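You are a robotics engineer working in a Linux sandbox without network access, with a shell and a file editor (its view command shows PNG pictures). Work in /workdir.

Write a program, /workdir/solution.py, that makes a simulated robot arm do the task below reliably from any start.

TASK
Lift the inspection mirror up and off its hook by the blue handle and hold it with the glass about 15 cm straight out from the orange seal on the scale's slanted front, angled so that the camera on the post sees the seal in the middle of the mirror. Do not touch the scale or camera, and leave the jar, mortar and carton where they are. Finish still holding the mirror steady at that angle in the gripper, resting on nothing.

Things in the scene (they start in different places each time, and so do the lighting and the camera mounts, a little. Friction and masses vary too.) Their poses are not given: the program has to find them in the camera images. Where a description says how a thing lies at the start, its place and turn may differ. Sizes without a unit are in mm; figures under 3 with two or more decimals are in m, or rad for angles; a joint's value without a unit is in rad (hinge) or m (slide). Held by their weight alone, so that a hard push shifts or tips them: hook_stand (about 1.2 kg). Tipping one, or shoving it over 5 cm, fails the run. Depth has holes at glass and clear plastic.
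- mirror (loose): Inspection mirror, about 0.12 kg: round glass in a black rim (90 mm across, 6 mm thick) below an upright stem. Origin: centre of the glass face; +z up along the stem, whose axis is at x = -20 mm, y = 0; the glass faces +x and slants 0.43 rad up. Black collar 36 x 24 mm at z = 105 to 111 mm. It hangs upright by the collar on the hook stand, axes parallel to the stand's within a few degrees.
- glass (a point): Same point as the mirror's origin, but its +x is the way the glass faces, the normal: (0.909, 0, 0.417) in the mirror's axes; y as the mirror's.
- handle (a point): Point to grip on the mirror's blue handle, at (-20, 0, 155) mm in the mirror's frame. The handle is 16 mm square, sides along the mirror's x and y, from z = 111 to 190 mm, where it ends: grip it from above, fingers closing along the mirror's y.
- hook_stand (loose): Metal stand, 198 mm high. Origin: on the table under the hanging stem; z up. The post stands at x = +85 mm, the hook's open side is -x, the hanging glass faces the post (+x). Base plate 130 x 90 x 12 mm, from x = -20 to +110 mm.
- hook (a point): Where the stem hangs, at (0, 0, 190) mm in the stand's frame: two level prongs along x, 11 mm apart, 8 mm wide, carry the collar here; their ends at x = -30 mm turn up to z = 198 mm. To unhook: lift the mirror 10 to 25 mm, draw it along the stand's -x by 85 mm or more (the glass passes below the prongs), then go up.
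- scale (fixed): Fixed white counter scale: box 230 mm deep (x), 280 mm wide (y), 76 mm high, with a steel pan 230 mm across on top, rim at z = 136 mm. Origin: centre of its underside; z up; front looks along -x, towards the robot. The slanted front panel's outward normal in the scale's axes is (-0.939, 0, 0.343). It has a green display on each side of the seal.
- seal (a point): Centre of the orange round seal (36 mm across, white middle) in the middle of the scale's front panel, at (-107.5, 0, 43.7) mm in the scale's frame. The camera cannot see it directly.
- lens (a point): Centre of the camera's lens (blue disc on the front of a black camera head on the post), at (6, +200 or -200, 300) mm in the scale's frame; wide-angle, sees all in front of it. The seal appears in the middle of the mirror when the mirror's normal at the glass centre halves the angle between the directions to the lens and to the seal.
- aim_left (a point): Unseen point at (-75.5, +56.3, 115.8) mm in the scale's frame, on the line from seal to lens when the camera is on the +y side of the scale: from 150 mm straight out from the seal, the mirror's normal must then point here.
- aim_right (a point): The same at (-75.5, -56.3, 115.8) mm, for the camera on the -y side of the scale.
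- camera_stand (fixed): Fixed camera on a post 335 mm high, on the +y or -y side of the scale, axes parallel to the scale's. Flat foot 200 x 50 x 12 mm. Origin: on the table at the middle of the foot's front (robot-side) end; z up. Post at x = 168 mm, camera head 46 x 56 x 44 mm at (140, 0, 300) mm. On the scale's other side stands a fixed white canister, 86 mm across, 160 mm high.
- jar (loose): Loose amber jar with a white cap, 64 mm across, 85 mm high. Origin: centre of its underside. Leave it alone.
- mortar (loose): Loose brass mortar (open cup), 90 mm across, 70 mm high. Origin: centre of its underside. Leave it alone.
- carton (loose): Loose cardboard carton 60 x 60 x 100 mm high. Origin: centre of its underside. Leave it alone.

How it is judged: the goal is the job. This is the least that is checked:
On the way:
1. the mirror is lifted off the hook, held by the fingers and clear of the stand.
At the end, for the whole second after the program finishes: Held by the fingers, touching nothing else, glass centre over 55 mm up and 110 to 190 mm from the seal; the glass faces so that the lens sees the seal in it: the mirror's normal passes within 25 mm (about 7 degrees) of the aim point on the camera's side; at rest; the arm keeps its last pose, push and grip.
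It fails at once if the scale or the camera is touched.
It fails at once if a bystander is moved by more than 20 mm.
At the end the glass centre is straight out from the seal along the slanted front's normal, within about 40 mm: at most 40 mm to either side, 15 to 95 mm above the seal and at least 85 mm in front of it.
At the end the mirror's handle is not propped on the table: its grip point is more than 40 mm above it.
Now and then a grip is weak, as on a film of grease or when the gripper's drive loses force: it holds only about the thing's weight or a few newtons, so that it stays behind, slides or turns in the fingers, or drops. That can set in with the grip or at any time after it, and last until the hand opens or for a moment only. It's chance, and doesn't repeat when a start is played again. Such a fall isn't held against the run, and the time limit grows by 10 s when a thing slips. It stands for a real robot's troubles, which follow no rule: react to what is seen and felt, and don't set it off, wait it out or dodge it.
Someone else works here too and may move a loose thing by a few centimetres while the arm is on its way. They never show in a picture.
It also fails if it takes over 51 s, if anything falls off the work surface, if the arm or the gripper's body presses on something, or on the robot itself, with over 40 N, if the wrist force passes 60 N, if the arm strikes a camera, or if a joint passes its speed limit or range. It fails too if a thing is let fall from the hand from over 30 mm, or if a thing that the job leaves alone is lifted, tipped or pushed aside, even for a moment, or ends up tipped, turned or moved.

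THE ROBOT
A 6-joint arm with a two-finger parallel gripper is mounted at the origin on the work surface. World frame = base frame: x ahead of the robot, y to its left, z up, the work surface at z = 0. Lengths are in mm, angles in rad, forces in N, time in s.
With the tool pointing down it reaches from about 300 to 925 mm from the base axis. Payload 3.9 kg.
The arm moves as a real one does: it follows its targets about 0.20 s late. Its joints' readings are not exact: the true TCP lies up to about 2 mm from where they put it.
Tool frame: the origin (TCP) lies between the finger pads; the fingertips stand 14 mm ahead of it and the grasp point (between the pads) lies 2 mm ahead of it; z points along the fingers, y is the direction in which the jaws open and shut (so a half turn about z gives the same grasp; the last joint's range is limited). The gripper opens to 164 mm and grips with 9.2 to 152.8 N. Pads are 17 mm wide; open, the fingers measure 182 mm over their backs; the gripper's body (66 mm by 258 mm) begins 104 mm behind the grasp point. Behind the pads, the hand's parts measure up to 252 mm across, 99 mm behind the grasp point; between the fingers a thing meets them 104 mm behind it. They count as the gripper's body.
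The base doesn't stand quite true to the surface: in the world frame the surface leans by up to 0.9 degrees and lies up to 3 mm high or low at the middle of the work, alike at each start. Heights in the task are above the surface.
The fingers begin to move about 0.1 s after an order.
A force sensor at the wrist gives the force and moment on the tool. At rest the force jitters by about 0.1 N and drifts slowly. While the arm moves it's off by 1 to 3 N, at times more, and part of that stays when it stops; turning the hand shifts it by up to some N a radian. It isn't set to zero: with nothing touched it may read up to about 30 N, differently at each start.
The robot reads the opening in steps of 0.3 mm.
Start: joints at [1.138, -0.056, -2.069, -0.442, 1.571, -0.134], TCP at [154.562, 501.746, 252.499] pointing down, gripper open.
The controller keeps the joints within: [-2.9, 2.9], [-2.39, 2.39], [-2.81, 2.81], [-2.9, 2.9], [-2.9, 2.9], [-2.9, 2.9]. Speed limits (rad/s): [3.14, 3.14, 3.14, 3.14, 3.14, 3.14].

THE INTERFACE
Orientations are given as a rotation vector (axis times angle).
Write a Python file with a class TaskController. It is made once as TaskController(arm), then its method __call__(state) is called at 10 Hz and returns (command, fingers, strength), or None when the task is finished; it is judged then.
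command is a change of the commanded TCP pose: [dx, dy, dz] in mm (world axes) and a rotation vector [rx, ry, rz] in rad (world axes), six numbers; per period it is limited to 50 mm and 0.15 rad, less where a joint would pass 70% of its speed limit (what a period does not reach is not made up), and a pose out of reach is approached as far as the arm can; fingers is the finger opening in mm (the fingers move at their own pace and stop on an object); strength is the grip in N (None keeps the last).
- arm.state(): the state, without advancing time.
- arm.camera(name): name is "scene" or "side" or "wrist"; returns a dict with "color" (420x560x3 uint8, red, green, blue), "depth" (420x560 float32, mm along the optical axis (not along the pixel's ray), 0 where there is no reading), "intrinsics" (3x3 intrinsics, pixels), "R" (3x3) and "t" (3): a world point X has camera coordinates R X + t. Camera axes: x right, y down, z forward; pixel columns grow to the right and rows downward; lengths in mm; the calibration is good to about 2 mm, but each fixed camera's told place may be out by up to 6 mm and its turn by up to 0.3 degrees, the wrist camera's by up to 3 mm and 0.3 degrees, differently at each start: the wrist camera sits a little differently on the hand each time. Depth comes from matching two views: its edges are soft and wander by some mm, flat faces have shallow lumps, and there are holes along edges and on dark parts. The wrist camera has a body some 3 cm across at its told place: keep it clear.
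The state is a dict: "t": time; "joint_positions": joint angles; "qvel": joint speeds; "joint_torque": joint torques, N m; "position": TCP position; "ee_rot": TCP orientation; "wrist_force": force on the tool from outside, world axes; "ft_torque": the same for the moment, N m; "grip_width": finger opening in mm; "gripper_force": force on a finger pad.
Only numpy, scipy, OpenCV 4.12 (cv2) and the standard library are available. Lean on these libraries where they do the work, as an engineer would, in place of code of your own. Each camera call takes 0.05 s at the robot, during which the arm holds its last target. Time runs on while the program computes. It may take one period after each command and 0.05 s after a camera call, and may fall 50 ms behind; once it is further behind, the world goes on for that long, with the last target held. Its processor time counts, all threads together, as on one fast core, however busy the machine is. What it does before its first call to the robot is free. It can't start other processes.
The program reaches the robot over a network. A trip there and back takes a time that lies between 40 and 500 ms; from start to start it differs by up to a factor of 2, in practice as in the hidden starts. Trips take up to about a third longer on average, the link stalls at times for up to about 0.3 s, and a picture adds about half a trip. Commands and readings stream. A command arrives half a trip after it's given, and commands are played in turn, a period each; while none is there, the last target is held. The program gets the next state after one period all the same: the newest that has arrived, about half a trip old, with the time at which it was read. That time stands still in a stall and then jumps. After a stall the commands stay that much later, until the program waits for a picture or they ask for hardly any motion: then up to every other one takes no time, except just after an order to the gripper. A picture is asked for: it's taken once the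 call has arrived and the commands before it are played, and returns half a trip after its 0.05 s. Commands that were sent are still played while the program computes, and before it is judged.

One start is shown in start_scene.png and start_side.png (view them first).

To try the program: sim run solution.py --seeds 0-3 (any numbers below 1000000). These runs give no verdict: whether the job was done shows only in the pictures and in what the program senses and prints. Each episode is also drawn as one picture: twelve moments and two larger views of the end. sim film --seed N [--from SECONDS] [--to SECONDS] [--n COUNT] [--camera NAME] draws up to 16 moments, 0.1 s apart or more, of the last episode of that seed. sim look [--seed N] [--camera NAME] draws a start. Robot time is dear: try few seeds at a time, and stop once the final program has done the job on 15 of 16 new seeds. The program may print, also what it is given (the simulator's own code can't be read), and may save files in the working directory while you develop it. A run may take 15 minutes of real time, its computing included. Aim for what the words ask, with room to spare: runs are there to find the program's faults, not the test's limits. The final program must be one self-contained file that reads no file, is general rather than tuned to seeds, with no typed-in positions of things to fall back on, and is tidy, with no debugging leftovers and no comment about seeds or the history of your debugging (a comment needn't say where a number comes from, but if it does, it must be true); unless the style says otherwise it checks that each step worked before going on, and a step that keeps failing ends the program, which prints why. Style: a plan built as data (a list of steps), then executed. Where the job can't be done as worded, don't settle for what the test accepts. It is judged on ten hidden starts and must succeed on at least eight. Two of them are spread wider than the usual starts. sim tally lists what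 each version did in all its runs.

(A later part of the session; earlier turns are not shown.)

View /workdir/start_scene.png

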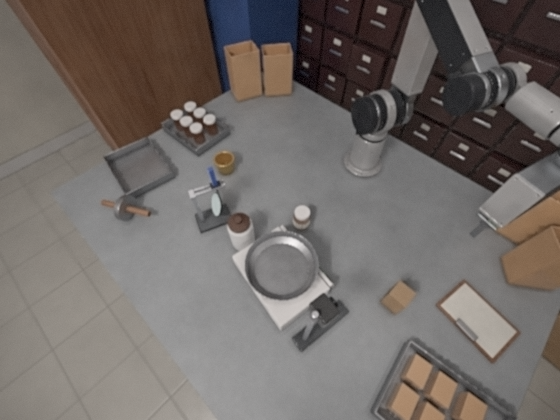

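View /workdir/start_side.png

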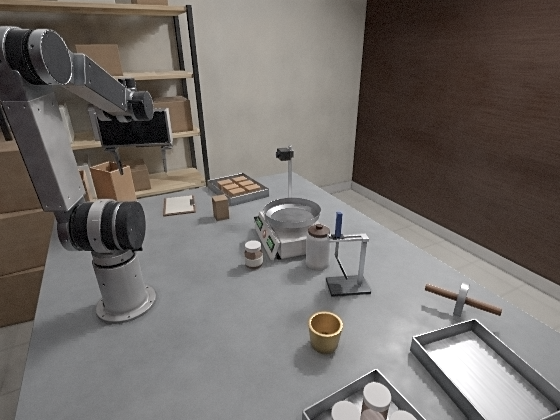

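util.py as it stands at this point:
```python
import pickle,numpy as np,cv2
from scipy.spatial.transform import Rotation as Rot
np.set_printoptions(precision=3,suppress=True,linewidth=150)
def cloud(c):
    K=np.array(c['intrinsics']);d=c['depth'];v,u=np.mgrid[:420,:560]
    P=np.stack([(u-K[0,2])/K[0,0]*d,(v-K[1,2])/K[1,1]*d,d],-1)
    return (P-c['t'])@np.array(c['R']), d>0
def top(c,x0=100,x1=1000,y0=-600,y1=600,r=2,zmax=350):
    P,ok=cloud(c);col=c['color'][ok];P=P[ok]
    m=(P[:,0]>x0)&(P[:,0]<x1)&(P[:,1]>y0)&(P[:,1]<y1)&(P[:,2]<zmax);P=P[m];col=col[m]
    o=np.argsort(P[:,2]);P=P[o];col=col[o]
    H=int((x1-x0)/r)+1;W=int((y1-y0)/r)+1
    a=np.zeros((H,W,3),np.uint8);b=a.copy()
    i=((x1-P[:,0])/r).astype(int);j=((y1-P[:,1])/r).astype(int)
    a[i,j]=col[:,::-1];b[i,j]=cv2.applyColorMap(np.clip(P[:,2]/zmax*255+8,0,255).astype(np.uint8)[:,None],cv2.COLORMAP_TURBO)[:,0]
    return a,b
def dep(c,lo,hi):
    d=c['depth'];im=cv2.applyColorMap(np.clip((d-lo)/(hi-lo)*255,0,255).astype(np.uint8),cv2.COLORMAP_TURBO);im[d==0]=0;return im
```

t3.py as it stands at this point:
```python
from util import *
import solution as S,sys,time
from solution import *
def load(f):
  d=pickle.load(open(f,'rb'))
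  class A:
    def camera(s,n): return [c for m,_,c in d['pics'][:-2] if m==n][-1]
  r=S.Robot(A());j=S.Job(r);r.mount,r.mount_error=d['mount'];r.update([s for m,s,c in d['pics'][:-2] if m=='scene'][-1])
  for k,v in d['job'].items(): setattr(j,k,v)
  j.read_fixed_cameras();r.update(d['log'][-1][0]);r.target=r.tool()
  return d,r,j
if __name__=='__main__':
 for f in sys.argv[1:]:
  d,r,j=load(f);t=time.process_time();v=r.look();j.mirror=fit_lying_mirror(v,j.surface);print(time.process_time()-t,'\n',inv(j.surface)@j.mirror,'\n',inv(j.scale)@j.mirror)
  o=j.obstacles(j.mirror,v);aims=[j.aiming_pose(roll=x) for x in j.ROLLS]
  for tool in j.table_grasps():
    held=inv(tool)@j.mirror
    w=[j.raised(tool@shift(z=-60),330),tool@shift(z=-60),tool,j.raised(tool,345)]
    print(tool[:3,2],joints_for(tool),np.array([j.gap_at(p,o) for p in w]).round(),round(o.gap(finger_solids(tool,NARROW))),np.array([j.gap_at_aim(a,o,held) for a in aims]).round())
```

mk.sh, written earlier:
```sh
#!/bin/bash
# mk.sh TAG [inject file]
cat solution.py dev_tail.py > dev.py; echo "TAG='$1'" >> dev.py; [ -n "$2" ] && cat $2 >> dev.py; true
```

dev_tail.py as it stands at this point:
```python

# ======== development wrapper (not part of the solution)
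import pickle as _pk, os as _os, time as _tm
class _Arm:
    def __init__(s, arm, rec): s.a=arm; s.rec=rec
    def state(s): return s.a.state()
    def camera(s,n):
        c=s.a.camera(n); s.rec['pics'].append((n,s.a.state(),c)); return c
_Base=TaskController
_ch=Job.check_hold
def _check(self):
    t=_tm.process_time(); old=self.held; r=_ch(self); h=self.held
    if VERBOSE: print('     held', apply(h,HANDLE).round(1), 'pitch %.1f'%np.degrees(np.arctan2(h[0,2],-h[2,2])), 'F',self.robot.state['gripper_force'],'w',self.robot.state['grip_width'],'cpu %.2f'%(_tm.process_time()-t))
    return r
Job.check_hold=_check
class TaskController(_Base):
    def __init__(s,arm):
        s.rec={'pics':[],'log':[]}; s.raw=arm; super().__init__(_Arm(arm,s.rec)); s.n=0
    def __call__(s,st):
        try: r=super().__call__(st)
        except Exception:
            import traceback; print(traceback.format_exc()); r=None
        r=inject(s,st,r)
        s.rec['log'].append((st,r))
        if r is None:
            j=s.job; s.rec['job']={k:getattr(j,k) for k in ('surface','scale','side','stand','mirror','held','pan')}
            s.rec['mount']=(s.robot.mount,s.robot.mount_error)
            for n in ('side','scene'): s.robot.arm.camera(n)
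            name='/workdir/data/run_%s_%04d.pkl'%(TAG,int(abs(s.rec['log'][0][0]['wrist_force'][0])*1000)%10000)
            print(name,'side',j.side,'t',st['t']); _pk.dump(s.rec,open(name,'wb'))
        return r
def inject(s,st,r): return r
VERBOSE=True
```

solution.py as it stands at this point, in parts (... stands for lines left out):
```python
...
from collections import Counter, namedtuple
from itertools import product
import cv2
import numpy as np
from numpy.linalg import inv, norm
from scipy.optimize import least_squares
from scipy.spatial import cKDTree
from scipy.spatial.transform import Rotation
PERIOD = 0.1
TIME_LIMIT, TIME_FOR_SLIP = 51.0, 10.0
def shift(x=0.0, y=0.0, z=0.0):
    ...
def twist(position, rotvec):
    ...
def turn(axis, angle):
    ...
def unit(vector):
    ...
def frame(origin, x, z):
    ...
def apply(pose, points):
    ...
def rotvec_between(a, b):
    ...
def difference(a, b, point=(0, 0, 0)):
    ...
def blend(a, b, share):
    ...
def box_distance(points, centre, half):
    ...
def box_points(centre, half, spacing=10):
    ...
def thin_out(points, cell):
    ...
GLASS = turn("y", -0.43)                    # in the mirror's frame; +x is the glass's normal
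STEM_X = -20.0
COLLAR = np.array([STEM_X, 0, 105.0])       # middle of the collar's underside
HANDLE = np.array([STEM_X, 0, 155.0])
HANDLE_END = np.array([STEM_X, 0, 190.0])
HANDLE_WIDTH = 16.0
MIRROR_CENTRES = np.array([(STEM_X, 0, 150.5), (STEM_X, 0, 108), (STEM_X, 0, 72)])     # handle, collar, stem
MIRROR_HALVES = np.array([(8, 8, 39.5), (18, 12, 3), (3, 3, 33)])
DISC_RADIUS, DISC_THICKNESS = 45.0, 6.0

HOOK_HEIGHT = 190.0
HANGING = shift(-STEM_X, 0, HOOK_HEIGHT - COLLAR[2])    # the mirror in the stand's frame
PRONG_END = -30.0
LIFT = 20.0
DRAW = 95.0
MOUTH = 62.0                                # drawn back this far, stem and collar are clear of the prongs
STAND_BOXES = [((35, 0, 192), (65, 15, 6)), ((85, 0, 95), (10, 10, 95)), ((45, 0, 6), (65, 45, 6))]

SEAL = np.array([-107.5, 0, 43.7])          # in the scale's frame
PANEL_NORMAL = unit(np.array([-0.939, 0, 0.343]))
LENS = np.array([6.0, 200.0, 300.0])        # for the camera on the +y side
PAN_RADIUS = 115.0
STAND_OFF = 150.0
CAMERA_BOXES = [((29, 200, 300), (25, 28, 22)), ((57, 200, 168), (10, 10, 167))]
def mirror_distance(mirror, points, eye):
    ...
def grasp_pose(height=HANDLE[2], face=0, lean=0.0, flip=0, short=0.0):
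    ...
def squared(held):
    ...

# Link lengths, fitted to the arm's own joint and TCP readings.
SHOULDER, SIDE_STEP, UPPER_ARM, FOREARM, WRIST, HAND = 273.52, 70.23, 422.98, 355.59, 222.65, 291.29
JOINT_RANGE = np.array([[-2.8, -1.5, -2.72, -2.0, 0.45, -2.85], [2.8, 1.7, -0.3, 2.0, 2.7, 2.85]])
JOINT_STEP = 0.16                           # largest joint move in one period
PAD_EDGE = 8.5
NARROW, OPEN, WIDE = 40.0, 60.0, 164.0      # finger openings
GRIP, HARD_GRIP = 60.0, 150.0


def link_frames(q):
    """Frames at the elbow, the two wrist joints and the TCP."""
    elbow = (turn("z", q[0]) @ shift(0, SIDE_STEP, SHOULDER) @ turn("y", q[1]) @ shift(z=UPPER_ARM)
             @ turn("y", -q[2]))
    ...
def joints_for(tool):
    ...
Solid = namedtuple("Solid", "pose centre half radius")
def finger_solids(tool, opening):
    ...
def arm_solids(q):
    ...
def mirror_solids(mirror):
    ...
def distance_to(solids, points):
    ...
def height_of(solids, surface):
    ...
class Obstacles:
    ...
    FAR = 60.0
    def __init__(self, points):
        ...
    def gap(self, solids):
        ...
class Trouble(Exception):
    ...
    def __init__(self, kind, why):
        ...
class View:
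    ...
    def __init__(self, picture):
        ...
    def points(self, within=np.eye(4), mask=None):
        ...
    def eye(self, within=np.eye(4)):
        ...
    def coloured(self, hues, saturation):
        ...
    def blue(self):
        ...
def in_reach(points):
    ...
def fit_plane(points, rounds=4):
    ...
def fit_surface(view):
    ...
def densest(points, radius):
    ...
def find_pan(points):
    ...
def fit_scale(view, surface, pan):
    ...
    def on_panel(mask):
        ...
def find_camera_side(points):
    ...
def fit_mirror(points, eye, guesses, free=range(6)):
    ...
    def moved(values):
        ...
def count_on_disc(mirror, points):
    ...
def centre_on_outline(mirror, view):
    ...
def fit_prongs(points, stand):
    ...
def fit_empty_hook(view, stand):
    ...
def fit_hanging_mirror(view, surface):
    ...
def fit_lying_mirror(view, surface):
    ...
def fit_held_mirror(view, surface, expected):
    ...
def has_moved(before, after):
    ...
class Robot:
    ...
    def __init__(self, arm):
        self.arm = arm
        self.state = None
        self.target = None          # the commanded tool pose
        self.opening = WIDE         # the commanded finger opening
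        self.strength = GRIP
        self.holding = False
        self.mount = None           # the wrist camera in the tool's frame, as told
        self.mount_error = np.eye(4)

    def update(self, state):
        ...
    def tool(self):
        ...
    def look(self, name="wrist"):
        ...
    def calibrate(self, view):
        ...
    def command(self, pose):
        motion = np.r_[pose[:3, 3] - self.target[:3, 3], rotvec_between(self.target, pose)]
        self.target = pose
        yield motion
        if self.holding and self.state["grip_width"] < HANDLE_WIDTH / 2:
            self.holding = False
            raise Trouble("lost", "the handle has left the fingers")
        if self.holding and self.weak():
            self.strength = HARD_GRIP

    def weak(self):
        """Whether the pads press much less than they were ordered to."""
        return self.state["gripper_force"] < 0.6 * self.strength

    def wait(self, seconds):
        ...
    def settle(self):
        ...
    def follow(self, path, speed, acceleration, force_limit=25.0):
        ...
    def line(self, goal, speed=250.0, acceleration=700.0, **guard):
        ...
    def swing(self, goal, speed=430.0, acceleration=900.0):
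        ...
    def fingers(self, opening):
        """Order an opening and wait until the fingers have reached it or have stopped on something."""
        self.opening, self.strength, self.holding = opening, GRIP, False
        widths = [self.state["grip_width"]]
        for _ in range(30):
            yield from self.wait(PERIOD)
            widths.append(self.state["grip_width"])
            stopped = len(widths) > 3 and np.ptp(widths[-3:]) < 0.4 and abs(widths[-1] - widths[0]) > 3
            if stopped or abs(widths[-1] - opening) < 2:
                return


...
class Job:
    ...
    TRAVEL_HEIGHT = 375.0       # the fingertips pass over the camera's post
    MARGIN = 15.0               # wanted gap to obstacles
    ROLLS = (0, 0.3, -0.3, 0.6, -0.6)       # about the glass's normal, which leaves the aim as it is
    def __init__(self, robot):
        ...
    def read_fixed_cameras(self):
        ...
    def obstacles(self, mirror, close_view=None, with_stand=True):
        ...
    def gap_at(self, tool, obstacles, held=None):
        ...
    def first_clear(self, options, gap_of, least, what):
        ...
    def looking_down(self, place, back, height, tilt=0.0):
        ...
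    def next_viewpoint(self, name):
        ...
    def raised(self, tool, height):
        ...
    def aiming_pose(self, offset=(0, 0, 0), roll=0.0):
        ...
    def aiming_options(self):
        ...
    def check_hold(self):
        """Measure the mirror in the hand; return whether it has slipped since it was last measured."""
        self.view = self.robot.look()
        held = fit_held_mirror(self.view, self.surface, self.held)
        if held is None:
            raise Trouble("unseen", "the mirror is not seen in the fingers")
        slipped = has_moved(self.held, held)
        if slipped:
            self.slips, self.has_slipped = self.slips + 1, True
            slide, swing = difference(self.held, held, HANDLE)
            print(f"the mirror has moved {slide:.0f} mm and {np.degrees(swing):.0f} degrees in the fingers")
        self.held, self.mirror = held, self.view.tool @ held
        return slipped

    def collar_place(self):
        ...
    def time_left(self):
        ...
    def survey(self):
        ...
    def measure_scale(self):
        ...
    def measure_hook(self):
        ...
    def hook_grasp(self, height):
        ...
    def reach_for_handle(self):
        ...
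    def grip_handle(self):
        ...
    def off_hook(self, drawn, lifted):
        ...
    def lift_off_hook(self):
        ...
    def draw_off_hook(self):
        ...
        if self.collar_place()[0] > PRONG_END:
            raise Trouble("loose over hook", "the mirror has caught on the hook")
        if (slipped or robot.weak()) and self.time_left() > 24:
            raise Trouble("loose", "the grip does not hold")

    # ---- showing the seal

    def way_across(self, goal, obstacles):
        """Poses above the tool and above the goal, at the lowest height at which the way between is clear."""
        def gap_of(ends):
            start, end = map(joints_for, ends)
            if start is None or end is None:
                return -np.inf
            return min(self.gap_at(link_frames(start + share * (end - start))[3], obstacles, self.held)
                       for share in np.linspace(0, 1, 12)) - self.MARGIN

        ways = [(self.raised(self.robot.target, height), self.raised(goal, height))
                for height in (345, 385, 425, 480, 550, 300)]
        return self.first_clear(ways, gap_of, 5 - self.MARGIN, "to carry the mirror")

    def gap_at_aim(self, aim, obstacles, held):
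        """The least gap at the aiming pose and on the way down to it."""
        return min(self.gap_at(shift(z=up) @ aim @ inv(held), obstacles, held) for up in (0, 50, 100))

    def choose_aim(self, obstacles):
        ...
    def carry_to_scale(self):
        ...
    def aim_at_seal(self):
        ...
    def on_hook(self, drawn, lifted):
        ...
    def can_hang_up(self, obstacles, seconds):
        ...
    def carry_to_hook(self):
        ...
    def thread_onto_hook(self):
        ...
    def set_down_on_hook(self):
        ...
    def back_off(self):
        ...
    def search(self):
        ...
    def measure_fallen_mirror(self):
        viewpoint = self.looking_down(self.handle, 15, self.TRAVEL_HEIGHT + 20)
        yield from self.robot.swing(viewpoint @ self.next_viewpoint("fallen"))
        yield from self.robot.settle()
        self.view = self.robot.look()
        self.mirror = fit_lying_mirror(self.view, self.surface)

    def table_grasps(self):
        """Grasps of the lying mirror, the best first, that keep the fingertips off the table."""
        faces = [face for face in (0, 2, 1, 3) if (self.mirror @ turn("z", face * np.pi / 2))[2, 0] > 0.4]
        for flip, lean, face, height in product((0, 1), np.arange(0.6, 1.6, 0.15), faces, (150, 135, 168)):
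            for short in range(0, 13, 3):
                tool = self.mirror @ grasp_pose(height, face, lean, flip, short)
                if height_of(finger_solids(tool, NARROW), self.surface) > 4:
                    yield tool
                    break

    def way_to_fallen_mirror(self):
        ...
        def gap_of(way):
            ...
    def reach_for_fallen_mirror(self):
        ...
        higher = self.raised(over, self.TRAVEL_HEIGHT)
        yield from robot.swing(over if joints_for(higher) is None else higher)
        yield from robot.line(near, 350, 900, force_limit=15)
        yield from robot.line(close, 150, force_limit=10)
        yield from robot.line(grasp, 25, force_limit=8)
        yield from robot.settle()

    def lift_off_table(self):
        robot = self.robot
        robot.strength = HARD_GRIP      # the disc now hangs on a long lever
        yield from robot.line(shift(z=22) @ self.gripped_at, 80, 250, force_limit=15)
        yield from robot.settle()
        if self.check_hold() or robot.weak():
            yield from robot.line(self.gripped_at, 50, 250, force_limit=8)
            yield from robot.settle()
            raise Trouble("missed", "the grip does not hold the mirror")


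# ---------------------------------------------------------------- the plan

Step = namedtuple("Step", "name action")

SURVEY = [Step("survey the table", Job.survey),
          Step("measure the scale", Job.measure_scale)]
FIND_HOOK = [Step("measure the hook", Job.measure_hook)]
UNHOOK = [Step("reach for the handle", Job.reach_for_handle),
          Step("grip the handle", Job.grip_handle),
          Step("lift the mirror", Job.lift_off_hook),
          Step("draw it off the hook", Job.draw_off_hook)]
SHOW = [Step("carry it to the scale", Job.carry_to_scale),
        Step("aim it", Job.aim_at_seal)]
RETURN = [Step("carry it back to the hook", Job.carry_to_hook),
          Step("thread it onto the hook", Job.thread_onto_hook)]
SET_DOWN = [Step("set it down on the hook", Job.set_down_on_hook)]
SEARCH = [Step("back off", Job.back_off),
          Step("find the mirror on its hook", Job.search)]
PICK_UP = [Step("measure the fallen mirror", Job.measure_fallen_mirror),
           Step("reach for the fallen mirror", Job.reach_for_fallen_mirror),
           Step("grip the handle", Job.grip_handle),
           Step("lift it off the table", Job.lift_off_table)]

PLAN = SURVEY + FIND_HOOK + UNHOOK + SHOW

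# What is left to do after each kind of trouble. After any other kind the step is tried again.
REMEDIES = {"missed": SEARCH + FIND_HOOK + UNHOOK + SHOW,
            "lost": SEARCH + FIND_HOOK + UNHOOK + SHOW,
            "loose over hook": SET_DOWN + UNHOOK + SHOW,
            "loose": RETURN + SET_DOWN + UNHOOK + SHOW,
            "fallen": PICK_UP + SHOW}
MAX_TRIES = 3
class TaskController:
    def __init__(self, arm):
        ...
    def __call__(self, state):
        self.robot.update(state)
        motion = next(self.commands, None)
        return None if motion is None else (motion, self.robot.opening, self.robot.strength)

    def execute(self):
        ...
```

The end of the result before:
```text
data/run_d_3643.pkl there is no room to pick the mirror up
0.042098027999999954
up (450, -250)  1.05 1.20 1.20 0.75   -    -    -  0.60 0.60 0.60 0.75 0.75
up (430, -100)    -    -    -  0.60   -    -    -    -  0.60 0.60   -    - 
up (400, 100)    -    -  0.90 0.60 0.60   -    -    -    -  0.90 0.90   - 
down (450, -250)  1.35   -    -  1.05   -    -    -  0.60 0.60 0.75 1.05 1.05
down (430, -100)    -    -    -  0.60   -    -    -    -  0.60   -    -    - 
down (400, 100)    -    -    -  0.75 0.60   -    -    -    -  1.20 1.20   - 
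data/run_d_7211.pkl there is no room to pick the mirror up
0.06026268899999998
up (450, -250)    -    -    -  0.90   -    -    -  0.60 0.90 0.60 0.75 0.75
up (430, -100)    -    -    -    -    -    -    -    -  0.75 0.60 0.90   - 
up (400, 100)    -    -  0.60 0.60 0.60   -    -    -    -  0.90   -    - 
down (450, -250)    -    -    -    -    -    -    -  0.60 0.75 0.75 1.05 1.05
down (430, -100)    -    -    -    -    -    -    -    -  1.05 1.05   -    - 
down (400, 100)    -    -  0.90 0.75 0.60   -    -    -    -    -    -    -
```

```bash
cd /workdir; sed -i 's/^VERBOSE=True/VERBOSE=False/' dev_tail.py; ./mk.sh e inj_drop.py; echo "N0,DUR,WID=27,4,30" >> dev.py;  sim run dev.py --seeds 13-15 | tee e.log;  ./mk.sh f inj_drop.py; echo "N0,DUR,WID=45,4,30" >> dev.py;  sim run dev.py --seeds 16-17 | tee f.log
```

```text
seed 13: ran (21.88 s, 0.61 s of it while the program computed)
  peaks (forces smoothed over 0.04 s; joint_speed as a share of its limit): {'wrist_N': 1.89, 'joint_speed': 0.35}
  printed:
      0.0 s  survey the table
      1.0 s  measure the scale
      3.3 s  measure the hook
      5.8 s  reach for the handle
      8.9 s  grip the handle
      9.8 s  lift the mirror
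     11.1 s  draw it off the hook
    could not draw it off the hook: the mirror is not seen in the fingers
     12.9 s  draw it off the hook
    could not draw it off the hook: the handle has left the fingers
     13.8 s  back off
     15.7 s  find the mirror on its hook
    could not find the mirror on its hook: it has fallen
     17.4 s  measure the fallen mirror
     19.6 s  reach for the fallen mirror
    could not reach for the fallen mirror: there is no room to pick the mirror up
     19.6 s  reach for the fallen mirror
    could not reach for the fallen mirror: there is no room to pick the mirror up
     19.6 s  reach for the fallen mirror
    could not reach for the fallen mirror: there is no room to pick the mirror up
    giving up: this step has failed 3 times
    /workdir/data/run_e_2212.pkl side -1 t 19.6417
seed 14: ran (19.97 s, 0.25 s of it while the program computed)
  peaks (forces smoothed over 0.04 s; joint_speed as a share of its limit): {'wrist_N': 1.89, 'joint_speed': 0.29}
  printed:
      0.0 s  survey the table
      1.1 s  measure the scale
      3.4 s  measure the hook
      5.3 s  reach for the handle
      8.1 s  grip the handle
      8.9 s  lift the mirror
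     10.2 s  draw it off the hook
    could not draw it off the hook: the mirror is not seen in the fingers
     12.1 s  draw it off the hook
    could not draw it off the hook: the handle has left the fingers
     12.8 s  back off
     14.6 s  find the mirror on its hook
    could not find the mirror on its hook: it has fallen
     16.0 s  measure the fallen mirror
     18.1 s  reach for the fallen mirror
    could not reach for the fallen mirror: there is no room to pick the mirror up
     18.1 s  reach for the fallen mirror
    could not reach for the fallen mirror: there is no room to pick the mirror up
     18.1 s  reach for the fallen mirror
    could not reach for the fallen mirror: there is no room to pick the mirror up
    giving up: this step has failed 3 times
    /workdir/data/run_e_5950.pkl side 1 t 18.0583
seed 15: ran (20.42 s, 0.41 s of it while the program computed)
  peaks (forces smoothed over 0.04 s; joint_speed as a share of its limit): {'wrist_N': 1.99, 'joint_speed': 0.31}
  printed:
      0.0 s  survey the table
      1.0 s  measure the scale
      3.7 s  measure the hook
      5.6 s  reach for the handle
      8.6 s  grip the handle
      9.2 s  lift the mirror
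     10.7 s  draw it off the hook
    could not draw it off the hook: the mirror is not seen in the fingers
     12.7 s  draw it off the hook
    could not draw it off the hook: the handle has left the fingers
     13.5 s  back off
     15.3 s  find the mirror on its hook
    could not find the mirror on its hook: it has fallen
     16.7 s  measure the fallen mirror
     18.5 s  reach for the fallen mirror
    could not reach for the fallen mirror: there is no room to pick the mirror up
     18.5 s  reach for the fallen mirror
    could not reach for the fallen mirror: there is no room to pick the mirror up
     18.5 s  reach for the fallen mirror
    could not reach for the fallen mirror: there is no room to pick the mirror up
    giving up: this step has failed 3 times
    /workdir/data/run_e_2186.pkl side 1 t 18.5167
seed 13 drawn, picture: /workdir/pics/film_25_13.png
seed 14 drawn, picture: /workdir/pics/film_25_14.png
seed 15 drawn, picture: /workdir/pics/film_25_15.png
3 run
seed 16: ran (28.97 s, 0.07 s of it while the program computed)
  peaks (forces smoothed over 0.04 s; joint_speed as a share of its limit): {'wrist_N': 2.65, 'joint_speed': 0.33}
  printed:
      0.0 s  survey the table
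      1.1 s  measure the scale
      3.3 s  measure the hook
      5.3 s  reach for the handle
      8.3 s  grip the handle
      9.2 s  lift the mirror
    could not lift the mirror: the grip is weak
     10.6 s  set it down on the hook
     12.5 s  reach for the handle
     15.0 s  grip the handle
     15.9 s  lift the mirror
     17.2 s  draw it off the hook
     19.1 s  carry it to the scale
     23.5 s  aim it
    holding the mirror 0.2 mm and 0.0 degrees from its aim
    /workdir/data/run_f_5243.pkl side -1 t 27.2083
seed 17: ran (21.24 s, 0.26 s of it while the program computed)
  peaks (forces smoothed over 0.04 s; joint_speed as a share of its limit): {'wrist_N': 3.3, 'joint_speed': 0.35}
  printed:
      0.0 s  survey the table
      1.0 s  measure the scale
      3.8 s  measure the hook
      5.5 s  reach for the handle
      8.4 s  grip the handle
      9.3 s  lift the mirror
     10.5 s  draw it off the hook
     12.3 s  carry it to the scale
    could not carry it to the scale: the handle has left the fingers
     15.1 s  back off
     15.8 s  find the mirror on its hook
    could not find the mirror on its hook: it has fallen
     17.2 s  measure the fallen mirror
     19.4 s  reach for the fallen mirror
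    could not reach for the fallen mirror: there is no room to pick the mirror up
     19.4 s  reach for the fallen mirror
    could not reach for the fallen mirror: there is no room to pick the mirror up
     19.4 s  reach for the fallen mirror
    could not reach for the fallen mirror: there is no room to pick the mirror up
    giving up: this step has failed 3 times
    /workdir/data/run_f_2148.pkl side 1 t 19.3583
seed 16 drawn, picture: /workdir/pics/film_27_16.png
seed 17 drawn, picture: /workdir/pics/film_27_17.png
2 run
```

```bash
cd /workdir; python3 -c "
from util import *
ims=[]
for f in ('e_2212','e_5950','e_2186','f_2148'):
  d=pickle.load(open(f'data/run_{f}.pkl','rb'));ims.append([c for n,s,c in d['pics'] if n=='wrist'][-1]['color'][:300,:,::-1])
cv2.imwrite('m.png',np.vstack([np.hstack(ims[:2]),np.hstack(ims[2:])]))
for f in ('f_5243',):
  d=pickle.load(open(f'data/run_{f}.pkl','rb'));p=-1;print(f,end=' ')
  for s,r in d['log']:
    if abs(s['gripper_force']-p)>3: p=s['gripper_force'];print('%.1f:%.0f/%.0f'%(s['t'],p,r[2]),end=' ')
"
cat > t5.py <<'E'
from t3 import *
for f in sys.argv[1:]:
  d,r,j=load(f);j.view=v=r.look();m=j.mirror=fit_lying_mirror(v,j.surface);print(f,'\n',(inv(j.surface)@m)[:3])
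  o=j.obstacles(j.mirror,v);aims=[j.aiming_pose(roll=x) for x in j.ROLLS]
  for tool in list(j.table_grasps())[::3]:
    held=inv(tool)@j.mirror
    w=[j.raised(tool@shift(z=-40),300),tool@shift(z=-40),tool,j.raised(tool,300)]
    if joints_for(tool) is not None: print(np.arccos(-held[2,2]).round(2),joints_for(tool),np.array([j.gap_at(p,o) for p in w]).round(),round(o.gap(finger_solids(tool,NARROW))),np.array([j.gap_at_aim(a,o,held) for a in aims]).round())
E
python3 t5.py data/run_e* data/run_f_2148.pkl
```

View /workdir/m.png

```text
f_5243 9.0:60/60 9.2:36/60 12.1:0/60 15.7:29/60 15.8:60/60 data/run_e_2186.pkl 
 [[   0.173    0.38    -0.908  425.574]
 [  -0.075    0.925    0.373 -317.445]
 [   0.982    0.004    0.189   18.939]]
1.5 [-0.875  0.209 -2.638 -1.173  1.512 -0.481] [60. 47. 33. 60.] 35 [-inf -inf -inf -inf -inf]
1.5 [-0.875  0.209 -2.638 -1.173  1.512  2.66 ] [60. 47. 33. 60.] 35 [-inf -inf -inf -inf -inf]
data/run_e_2212.pkl 
 [[   0.027   -0.995   -0.097  165.77 ]
 [   0.199    0.1     -0.975 -202.15 ]
 [   0.98     0.007    0.2     19.195]]
0.6 [-1.463  0.401 -2.017 -0.099  1.713  0.153] [60. 60. 60. 60.] 34 [ -3. -inf  -3.  -3. -inf]
0.75 [-1.45   0.305 -2.168 -0.304  1.696  0.183] [60. 60. 60. 60.] 35 [-inf -inf -inf -31. -inf]
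0.9 [-1.433  0.227 -2.318 -0.526  1.675  0.215] [60. 60. 60. 60.] 37 [-inf -inf -inf -59. -inf]
1.05 [-1.412  0.179 -2.465 -0.773  1.648  0.248] [60. 60. 60. 60.] 38 [-inf -inf -inf -59. -inf]
1.2 [-1.386  0.181 -2.61  -1.067  1.615  0.283] [60. 59. 40. 60.] 38 [-inf -inf -inf -59. -inf]
data/run_e_5950.pkl 
 [[   0.187   -0.048   -0.981  366.156]
 [   0.013    0.999   -0.047 -243.64 ]
 [   0.982   -0.004    0.188   20.675]]
data/run_f_2148.pkl 
 [[  0.125   0.331  -0.935 346.602]
 [  0.033  -0.944  -0.329 -52.24 ]
 [ -0.992   0.01   -0.129  13.636]]
```

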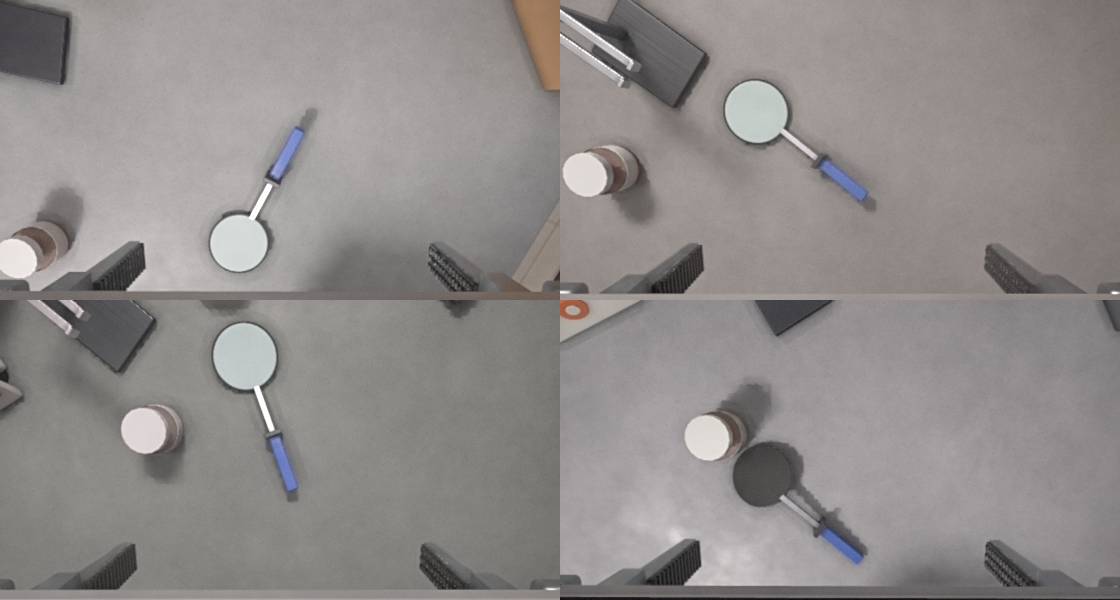

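```bash
cd /workdir; python3 -c "
from util import *
d=pickle.load(open(f'data/run_f_5243.pkl','rb'))
print([(round(s['t'],1),round(s['gripper_force']),r[2]) for s,r in d['log'] if 8.8<s['t']<12.3])"
python3 - <<'E'
s=open('solution.py').read()
def rep(a,b,n=1):
    global s
    assert s.count(a)==n,(s.count(a),a)
    s=s.replace(a,b)
def between(a,b,new):
    global s
    i=s.index(a);j=s.index(b,i) if b else len(s)
    s=s[:i]+new+s[j:]
rep("""        if self.holding and self.weak():
            self.strength = HARD_GRIP
""","")
rep("< 0.6 * self.strength","< 0.8 * GRIP")
rep("GRIP, HARD_GRIP = 60.0, 150.0","GRIP = 80.0")
rep("        self.strength = GRIP\n","")
rep("self.opening, self.strength, self.holding = opening, GRIP, False","self.opening, self.holding = opening, False")
rep("self.robot.strength)","GRIP)")
rep("        robot.strength = HARD_GRIP      # the disc now hangs on a long lever\n","")
rep("DISC_RADIUS, DISC_THICKNESS = 45.0, 6.0\n","""DISC_RADIUS, DISC_THICKNESS = 45.0, 6.0
# The mirror just above its two resting poses on the table, with the handle along +x.
GLASS_UP = shift(z=21) @ turn("y", np.pi / 2 - 0.2) @ turn("z", np.pi)
GLASS_DOWN = shift(z=17) @ turn("y", np.pi / 2 + 0.13)
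""")
rep("def way_across(self, goal, obstacles):","def way_across(self, goal, obstacles, heights=(345, 385, 425, 480, 300, 260)):")
rep("at the lowest height at which the way between is clear","at the first height at which the way between is clear")
rep("""        ways = [(self.raised(self.robot.target, height), self.raised(goal, height))
                for height in (345, 385, 425, 480, 550, 300)]""","""        ways = [(self.raised(self.robot.target, height), self.raised(goal, height)) for height in heights]""")
rep("for up in (0, 50, 100))","for up in (0, 50))")
between("    def table_grasps","    def lift_off_table",'''    def table_ways(self, mirror, leans, heights=(150, 135, 168)):
        """Ways down to grasps of a lying mirror, the best first, that keep the fingertips off the table."""
        faces = [face for face in (0, 2, 1, 3) if (mirror @ turn("z", face * np.pi / 2))[2, 0] > 0.4]
        for flip, lean, face, height in product((0, 1), leans, faces, heights):
            for short in range(0, 13, 3):
                tool = mirror @ grasp_pose(height, face, lean, flip, short)
                if joints_for(tool) is None:
                    break
                if height_of(finger_solids(tool, NARROW), self.surface) > 4:
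                    near = tool @ shift(z=-40)
                    yield [self.raised(near, 300), self.raised(near, 170), near, tool @ shift(z=-12), tool]
                    break

    def gap_on_way(self, way, obstacles):
        gap = np.inf
        for tool in way[::-1] + [self.raised(way[-1], 260)]:
            gap = min(gap, self.gap_at(tool, obstacles), obstacles.gap(finger_solids(tool, NARROW)) + 5)
            if gap < 0:
                break
        return gap

    def way_for_showing(self, mirror, obstacles, heights=(150, 135, 168)):
        """A way to a grasp of the lying mirror with which it can be brought straight to its aim, or None."""
        for way in self.table_ways(mirror, (0.45, 0.3, 0.6, 0.75, 0.9), heights):
            held = inv(way[-1]) @ mirror
            if self.gap_on_way(way, obstacles) > 10 and any(
                    self.gap_at_aim(self.aiming_pose(roll=roll), obstacles, held) > 10 for roll in self.ROLLS):
                return way
        return None

    def go_down_to_table(self, way):
        robot = self.robot
        over, _, near, close, grasp = way
        robot.opening = NARROW
        higher = self.raised(over, self.TRAVEL_HEIGHT)
        yield from robot.swing(over if joints_for(higher) is None else higher)
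        yield from robot.line(near, 400, 1000, force_limit=15)
        yield from robot.line(close, 150, force_limit=10)
        yield from robot.line(grasp, 30, force_limit=8)
        yield from robot.settle()

    def reach_for_fallen_mirror(self):
        way = self.way_for_showing(self.mirror, self.obstacles(self.mirror, self.view))
        if way is None:
            raise Trouble("awkward", "no grasp of it as it lies lets the arm reach the aiming pose")
        yield from self.go_down_to_table(way)

    def reach_to_turn_mirror(self):
        obstacles = self.obstacles(self.mirror, self.view)
        ways = self.table_ways(self.mirror, (1.4, 1.6, 1.2, 1.8, 1.0, 2.0, 0.8, 2.2), (135, 150, 168))
        yield from self.go_down_to_table(
            self.first_clear(ways, lambda way: self.gap_on_way(way, obstacles), 6, "to pick the mirror up"))

    def resting_place(self, obstacles):
        """A free place nearby in which the held mirror can be laid down and then taken up for showing."""
        lying = GLASS_UP if self.mirror[2, 0] > 0 else GLASS_DOWN
        places = [self.surface @ turn("z", bearing) @ shift(x=radius) @ turn("z", heading) @ shift(x=-150) @ lying
                  for bearing, radius, heading in product(np.arange(-1.0, 0.9, 0.2), (400, 470, 540),
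                                                          (-1.9, -1.57, -1.2, -0.8, 0.8, 1.2, 1.57, 1.9))]
        places.sort(key=lambda place: np.dot(difference(place, self.mirror, HANDLE), (1, 150)))
        for place in places:
            tool = place @ inv(self.held)
            if (joints_for(tool) is not None and obstacles.gap(mirror_solids(place)) > 35
                    and self.gap_on_way([tool @ shift(z=-60), tool], obstacles) > self.MARGIN
                    and self.way_for_showing(place, obstacles, heights=(150,)) is not None):
                return place
        raise Trouble("stuck", "there is no free place to lay the mirror down")

    def lay_mirror_down(self):
        robot = self.robot
        obstacles = self.obstacles(self.mirror)
        place = self.resting_place(obstacles)
        start, end = self.way_across(place @ inv(self.held), obstacles, (100, 170, 250, 320, 400))
        yield from robot.line(start)
        yield from robot.swing(end, 350, 600)
        yield from robot.line(shift(z=15) @ place @ inv(self.held), force_limit=10)
        yield from robot.settle()
        self.check_hold()
        yield from robot.line(place @ inv(self.held), 40, 300, force_limit=8)
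        yield from robot.settle()
        yield from robot.fingers(NARROW)
        self.handle = apply(inv(self.surface) @ place, COLLAR)
        yield from robot.line(self.raised(robot.target @ shift(z=-40), 260), 400, 1000)

''')
rep("""           Step("lift it off the table", Job.lift_off_table)]
""","""           Step("lift it off the table", Job.lift_off_table)]
TURN = [Step("reach for the mirror to turn it", Job.reach_to_turn_mirror),
        Step("grip the handle", Job.grip_handle),
        Step("lift it off the table", Job.lift_off_table),
        Step("lay it down turned", Job.lay_mirror_down)]
""")
rep('''"fallen": PICK_UP + SHOW}''','''"fallen": PICK_UP + SHOW,
            "awkward": TURN + PICK_UP + SHOW}''')
rep("""        if held is None:
            raise Trouble("unseen", "the mirror is not seen in the fingers")
        slipped""","""        if held is None:
            raise Trouble("unseen", "the mirror is not seen in the fingers")
        slipped""")
open('solution.py','w').write(s)
E
cat > t5.py <<'E'
from t3 import *
for f in sys.argv[1:]:
  d,r,j=load(f);j.view=v=r.look();m=j.mirror=fit_lying_mirror(v,j.surface);print(f,(inv(j.scale)@j.surface)[:2,3])
  o=j.obstacles(j.mirror,v);t=time.process_time()
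  for lean in (0,.3,.45,.6,.75,-.45,-.6):
    held=inv(grasp_pose(150,0 if lean>=0 else 2,abs(lean),0));print('   ',lean,np.array([j.gap_at_aim(j.aiming_pose(roll=x),o,held) for x in j.ROLLS]).round())
  w=j.way_for_showing(m,o);print(' direct',w is not None)
  try:
    w=j.first_clear(j.table_ways(m,(1.4, 1.6, 1.2, 1.8, 1.0, 2.0, 0.8, 2.2), (135, 150, 168)),lambda w:j.gap_on_way(w,o),6,'x');j.held=inv(w[-1])@m;r.target=w[-1]
    print(' turn',joints_for(w[-1]),np.arccos(-j.held[2,2]));p=j.resting_place(o);print(apply(p,HANDLE),p[:3,2],time.process_time()-t)
    a,b=j.way_across(p@inv(j.held),o,(100,170,250,320,400));print(a[2,3],joints_for(b))
    w=j.way_for_showing(p,o);print(joints_for(w[-1]),np.arccos(-(inv(w[-1])@p)[2,2]))
  except Trouble as e:print(e)
E
OMP_NUM_THREADS=1 python3 t5.py data/run_e* data/run_f_2148.pkl data/run_d*
```

```text
[(8.8, 0, 60.0), (8.8, 0, 60.0), (9.0, 60, 60.0), (9.1, 60, 60.0), (9.2, 36, 60.0), (9.5, 35, 150.0), (9.6, 35, 150.0), (9.7, 35, 150.0), (9.8, 35, 150.0), (9.9, 35, 150.0), (10.0, 35, 150.0), (10.1, 35, 150.0), (10.2, 35, 150.0), (10.3, 35, 150.0), (10.4, 35, 150.0), (10.5, 35, 150.0), (10.6, 35, 150.0), (10.9, 35, 150.0), (11.0, 35, 150.0), (11.1, 35, 150.0), (11.2, 35, 150.0), (11.3, 35, 150.0), (11.4, 35, 150.0), (11.5, 35, 150.0), (11.6, 35, 150.0), (11.7, 35, 150.0), (11.8, 35, 60.0), (12.0, 35, 60.0), (12.1, 0, 60.0), (12.2, 0, 60.0)]
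data/run_e_2186.pkl [-713.073 -206.808]
    0 [50. 45. 45. 45. 45.]
    0.3 [50. 45. 45. 45. 45.]
    0.45 [50. 45. 28. 45. 30.]
    0.6 [50. 45. 20. 45. 12.]
    0.75 [-inf -inf -inf -inf -inf]
    -0.45 [-inf  45. -inf  45.  45.]
    -0.6 [-inf -inf -inf  45.  45.]
 direct False
 turn [-0.892  0.295 -2.697 -1.408  1.558 -0.502] 1.4
[ 248.289 -396.623   38.879] [-0.951 -0.233  0.202] 0.05603776500000002
105.50454616273558 [-1.1    0.12  -2.433 -0.982  1.537 -1.341]
[-1.668  0.449 -2.532 -1.007  2.419 -2.097] 0.44999999999999984
data/run_e_2212.pkl [-684.015 -313.083]
    0 [-3. -3. -3. -3. -3.]
    0.3 [-3. -3. -3. -3. -3.]
    0.45 [ -3.  -3.  -3.  -3. -inf]
    0.6 [ -3.  -3.  -3.  -3. -inf]
    0.75 [ -3.  -6.  -3. -31. -inf]
    -0.45 [-3. -3. -3. -3. -3.]
    -0.6 [ -3.  -3.  -3. -inf  -3.]
 direct False
 turn [-1.375  0.174 -2.648 -1.099  1.616  0.293] 1.2
there is no free place to lay the mirror down
data/run_e_5950.pkl [-681.562 -116.287]
    0 [50. 45. 45. 45. 45.]
    0.3 [50. 45. 45. 45. 45.]
    0.45 [50. 45. 28. 45. 30.]
    0.6 [50. 45. 20. 45. 12.]
    0.75 [ 45.  45.  -6.  45. -31.]
    -0.45 [-inf  45. -inf  45.  45.]
    -0.6 [-inf  45. -inf  45.  45.]
 direct False
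 turn [-0.773  0.176 -2.591 -0.91   1.263 -0.774] 1.8
[ 210.34  -337.753   34.619] [-0.952 -0.233  0.198] 0.05650905500000025
101.83968336560275 [-0.869  0.058 -2.445 -0.738  1.186 -1.071]
[-1.782  0.336 -2.659 -0.906  2.372 -2.25 ] 0.45000000000000007
data/run_f_2148.pkl [-743.609  -87.726]
    0 [50. 45. 45. 35. 45.]
    0.3 [50. 45. 45. 39. 45.]
    0.45 [50. 45. 28. 45. 30.]
    0.6 [50. 45. 20. 45. 12.]
    0.75 [ 45. -inf  -6. -inf -31.]
    -0.45 [-inf  45. -inf  24. -inf]
    -0.6 [ 50.  45. -inf  18. -inf]
 direct False
there is no room x
data/run_d_3643.pkl [-665.26  -223.854]
    0 [50. 45. 45. 45. 45.]
    0.3 [50. 45. 45. 45. 45.]
    0.45 [50. 28. 45. 23. 45.]
    0.6 [50. 20. 45. 12. 45.]
    0.75 [ 45.  -6.  45. -31.  45.]
    -0.45 [ 50.  45.  45. -inf  45.]
    -0.6 [ 50.  37.  45. -inf  45.]
 direct False
there is no room x
data/run_d_7211.pkl [-624.329 -214.917]
    0 [50. 45. 45. 45. 45.]
    0.3 [50. 45. 45. 45. 45.]
    0.45 [50. 45. 28. 45. 30.]
    0.6 [50. 45. 20. 45. 12.]
    0.75 [ 45.  45.  -6.  45. -31.]
    -0.45 [-inf -inf  45.  45.  45.]
    -0.6 [-inf -inf  45.  45.  45.]
 direct False
there is no room x
```

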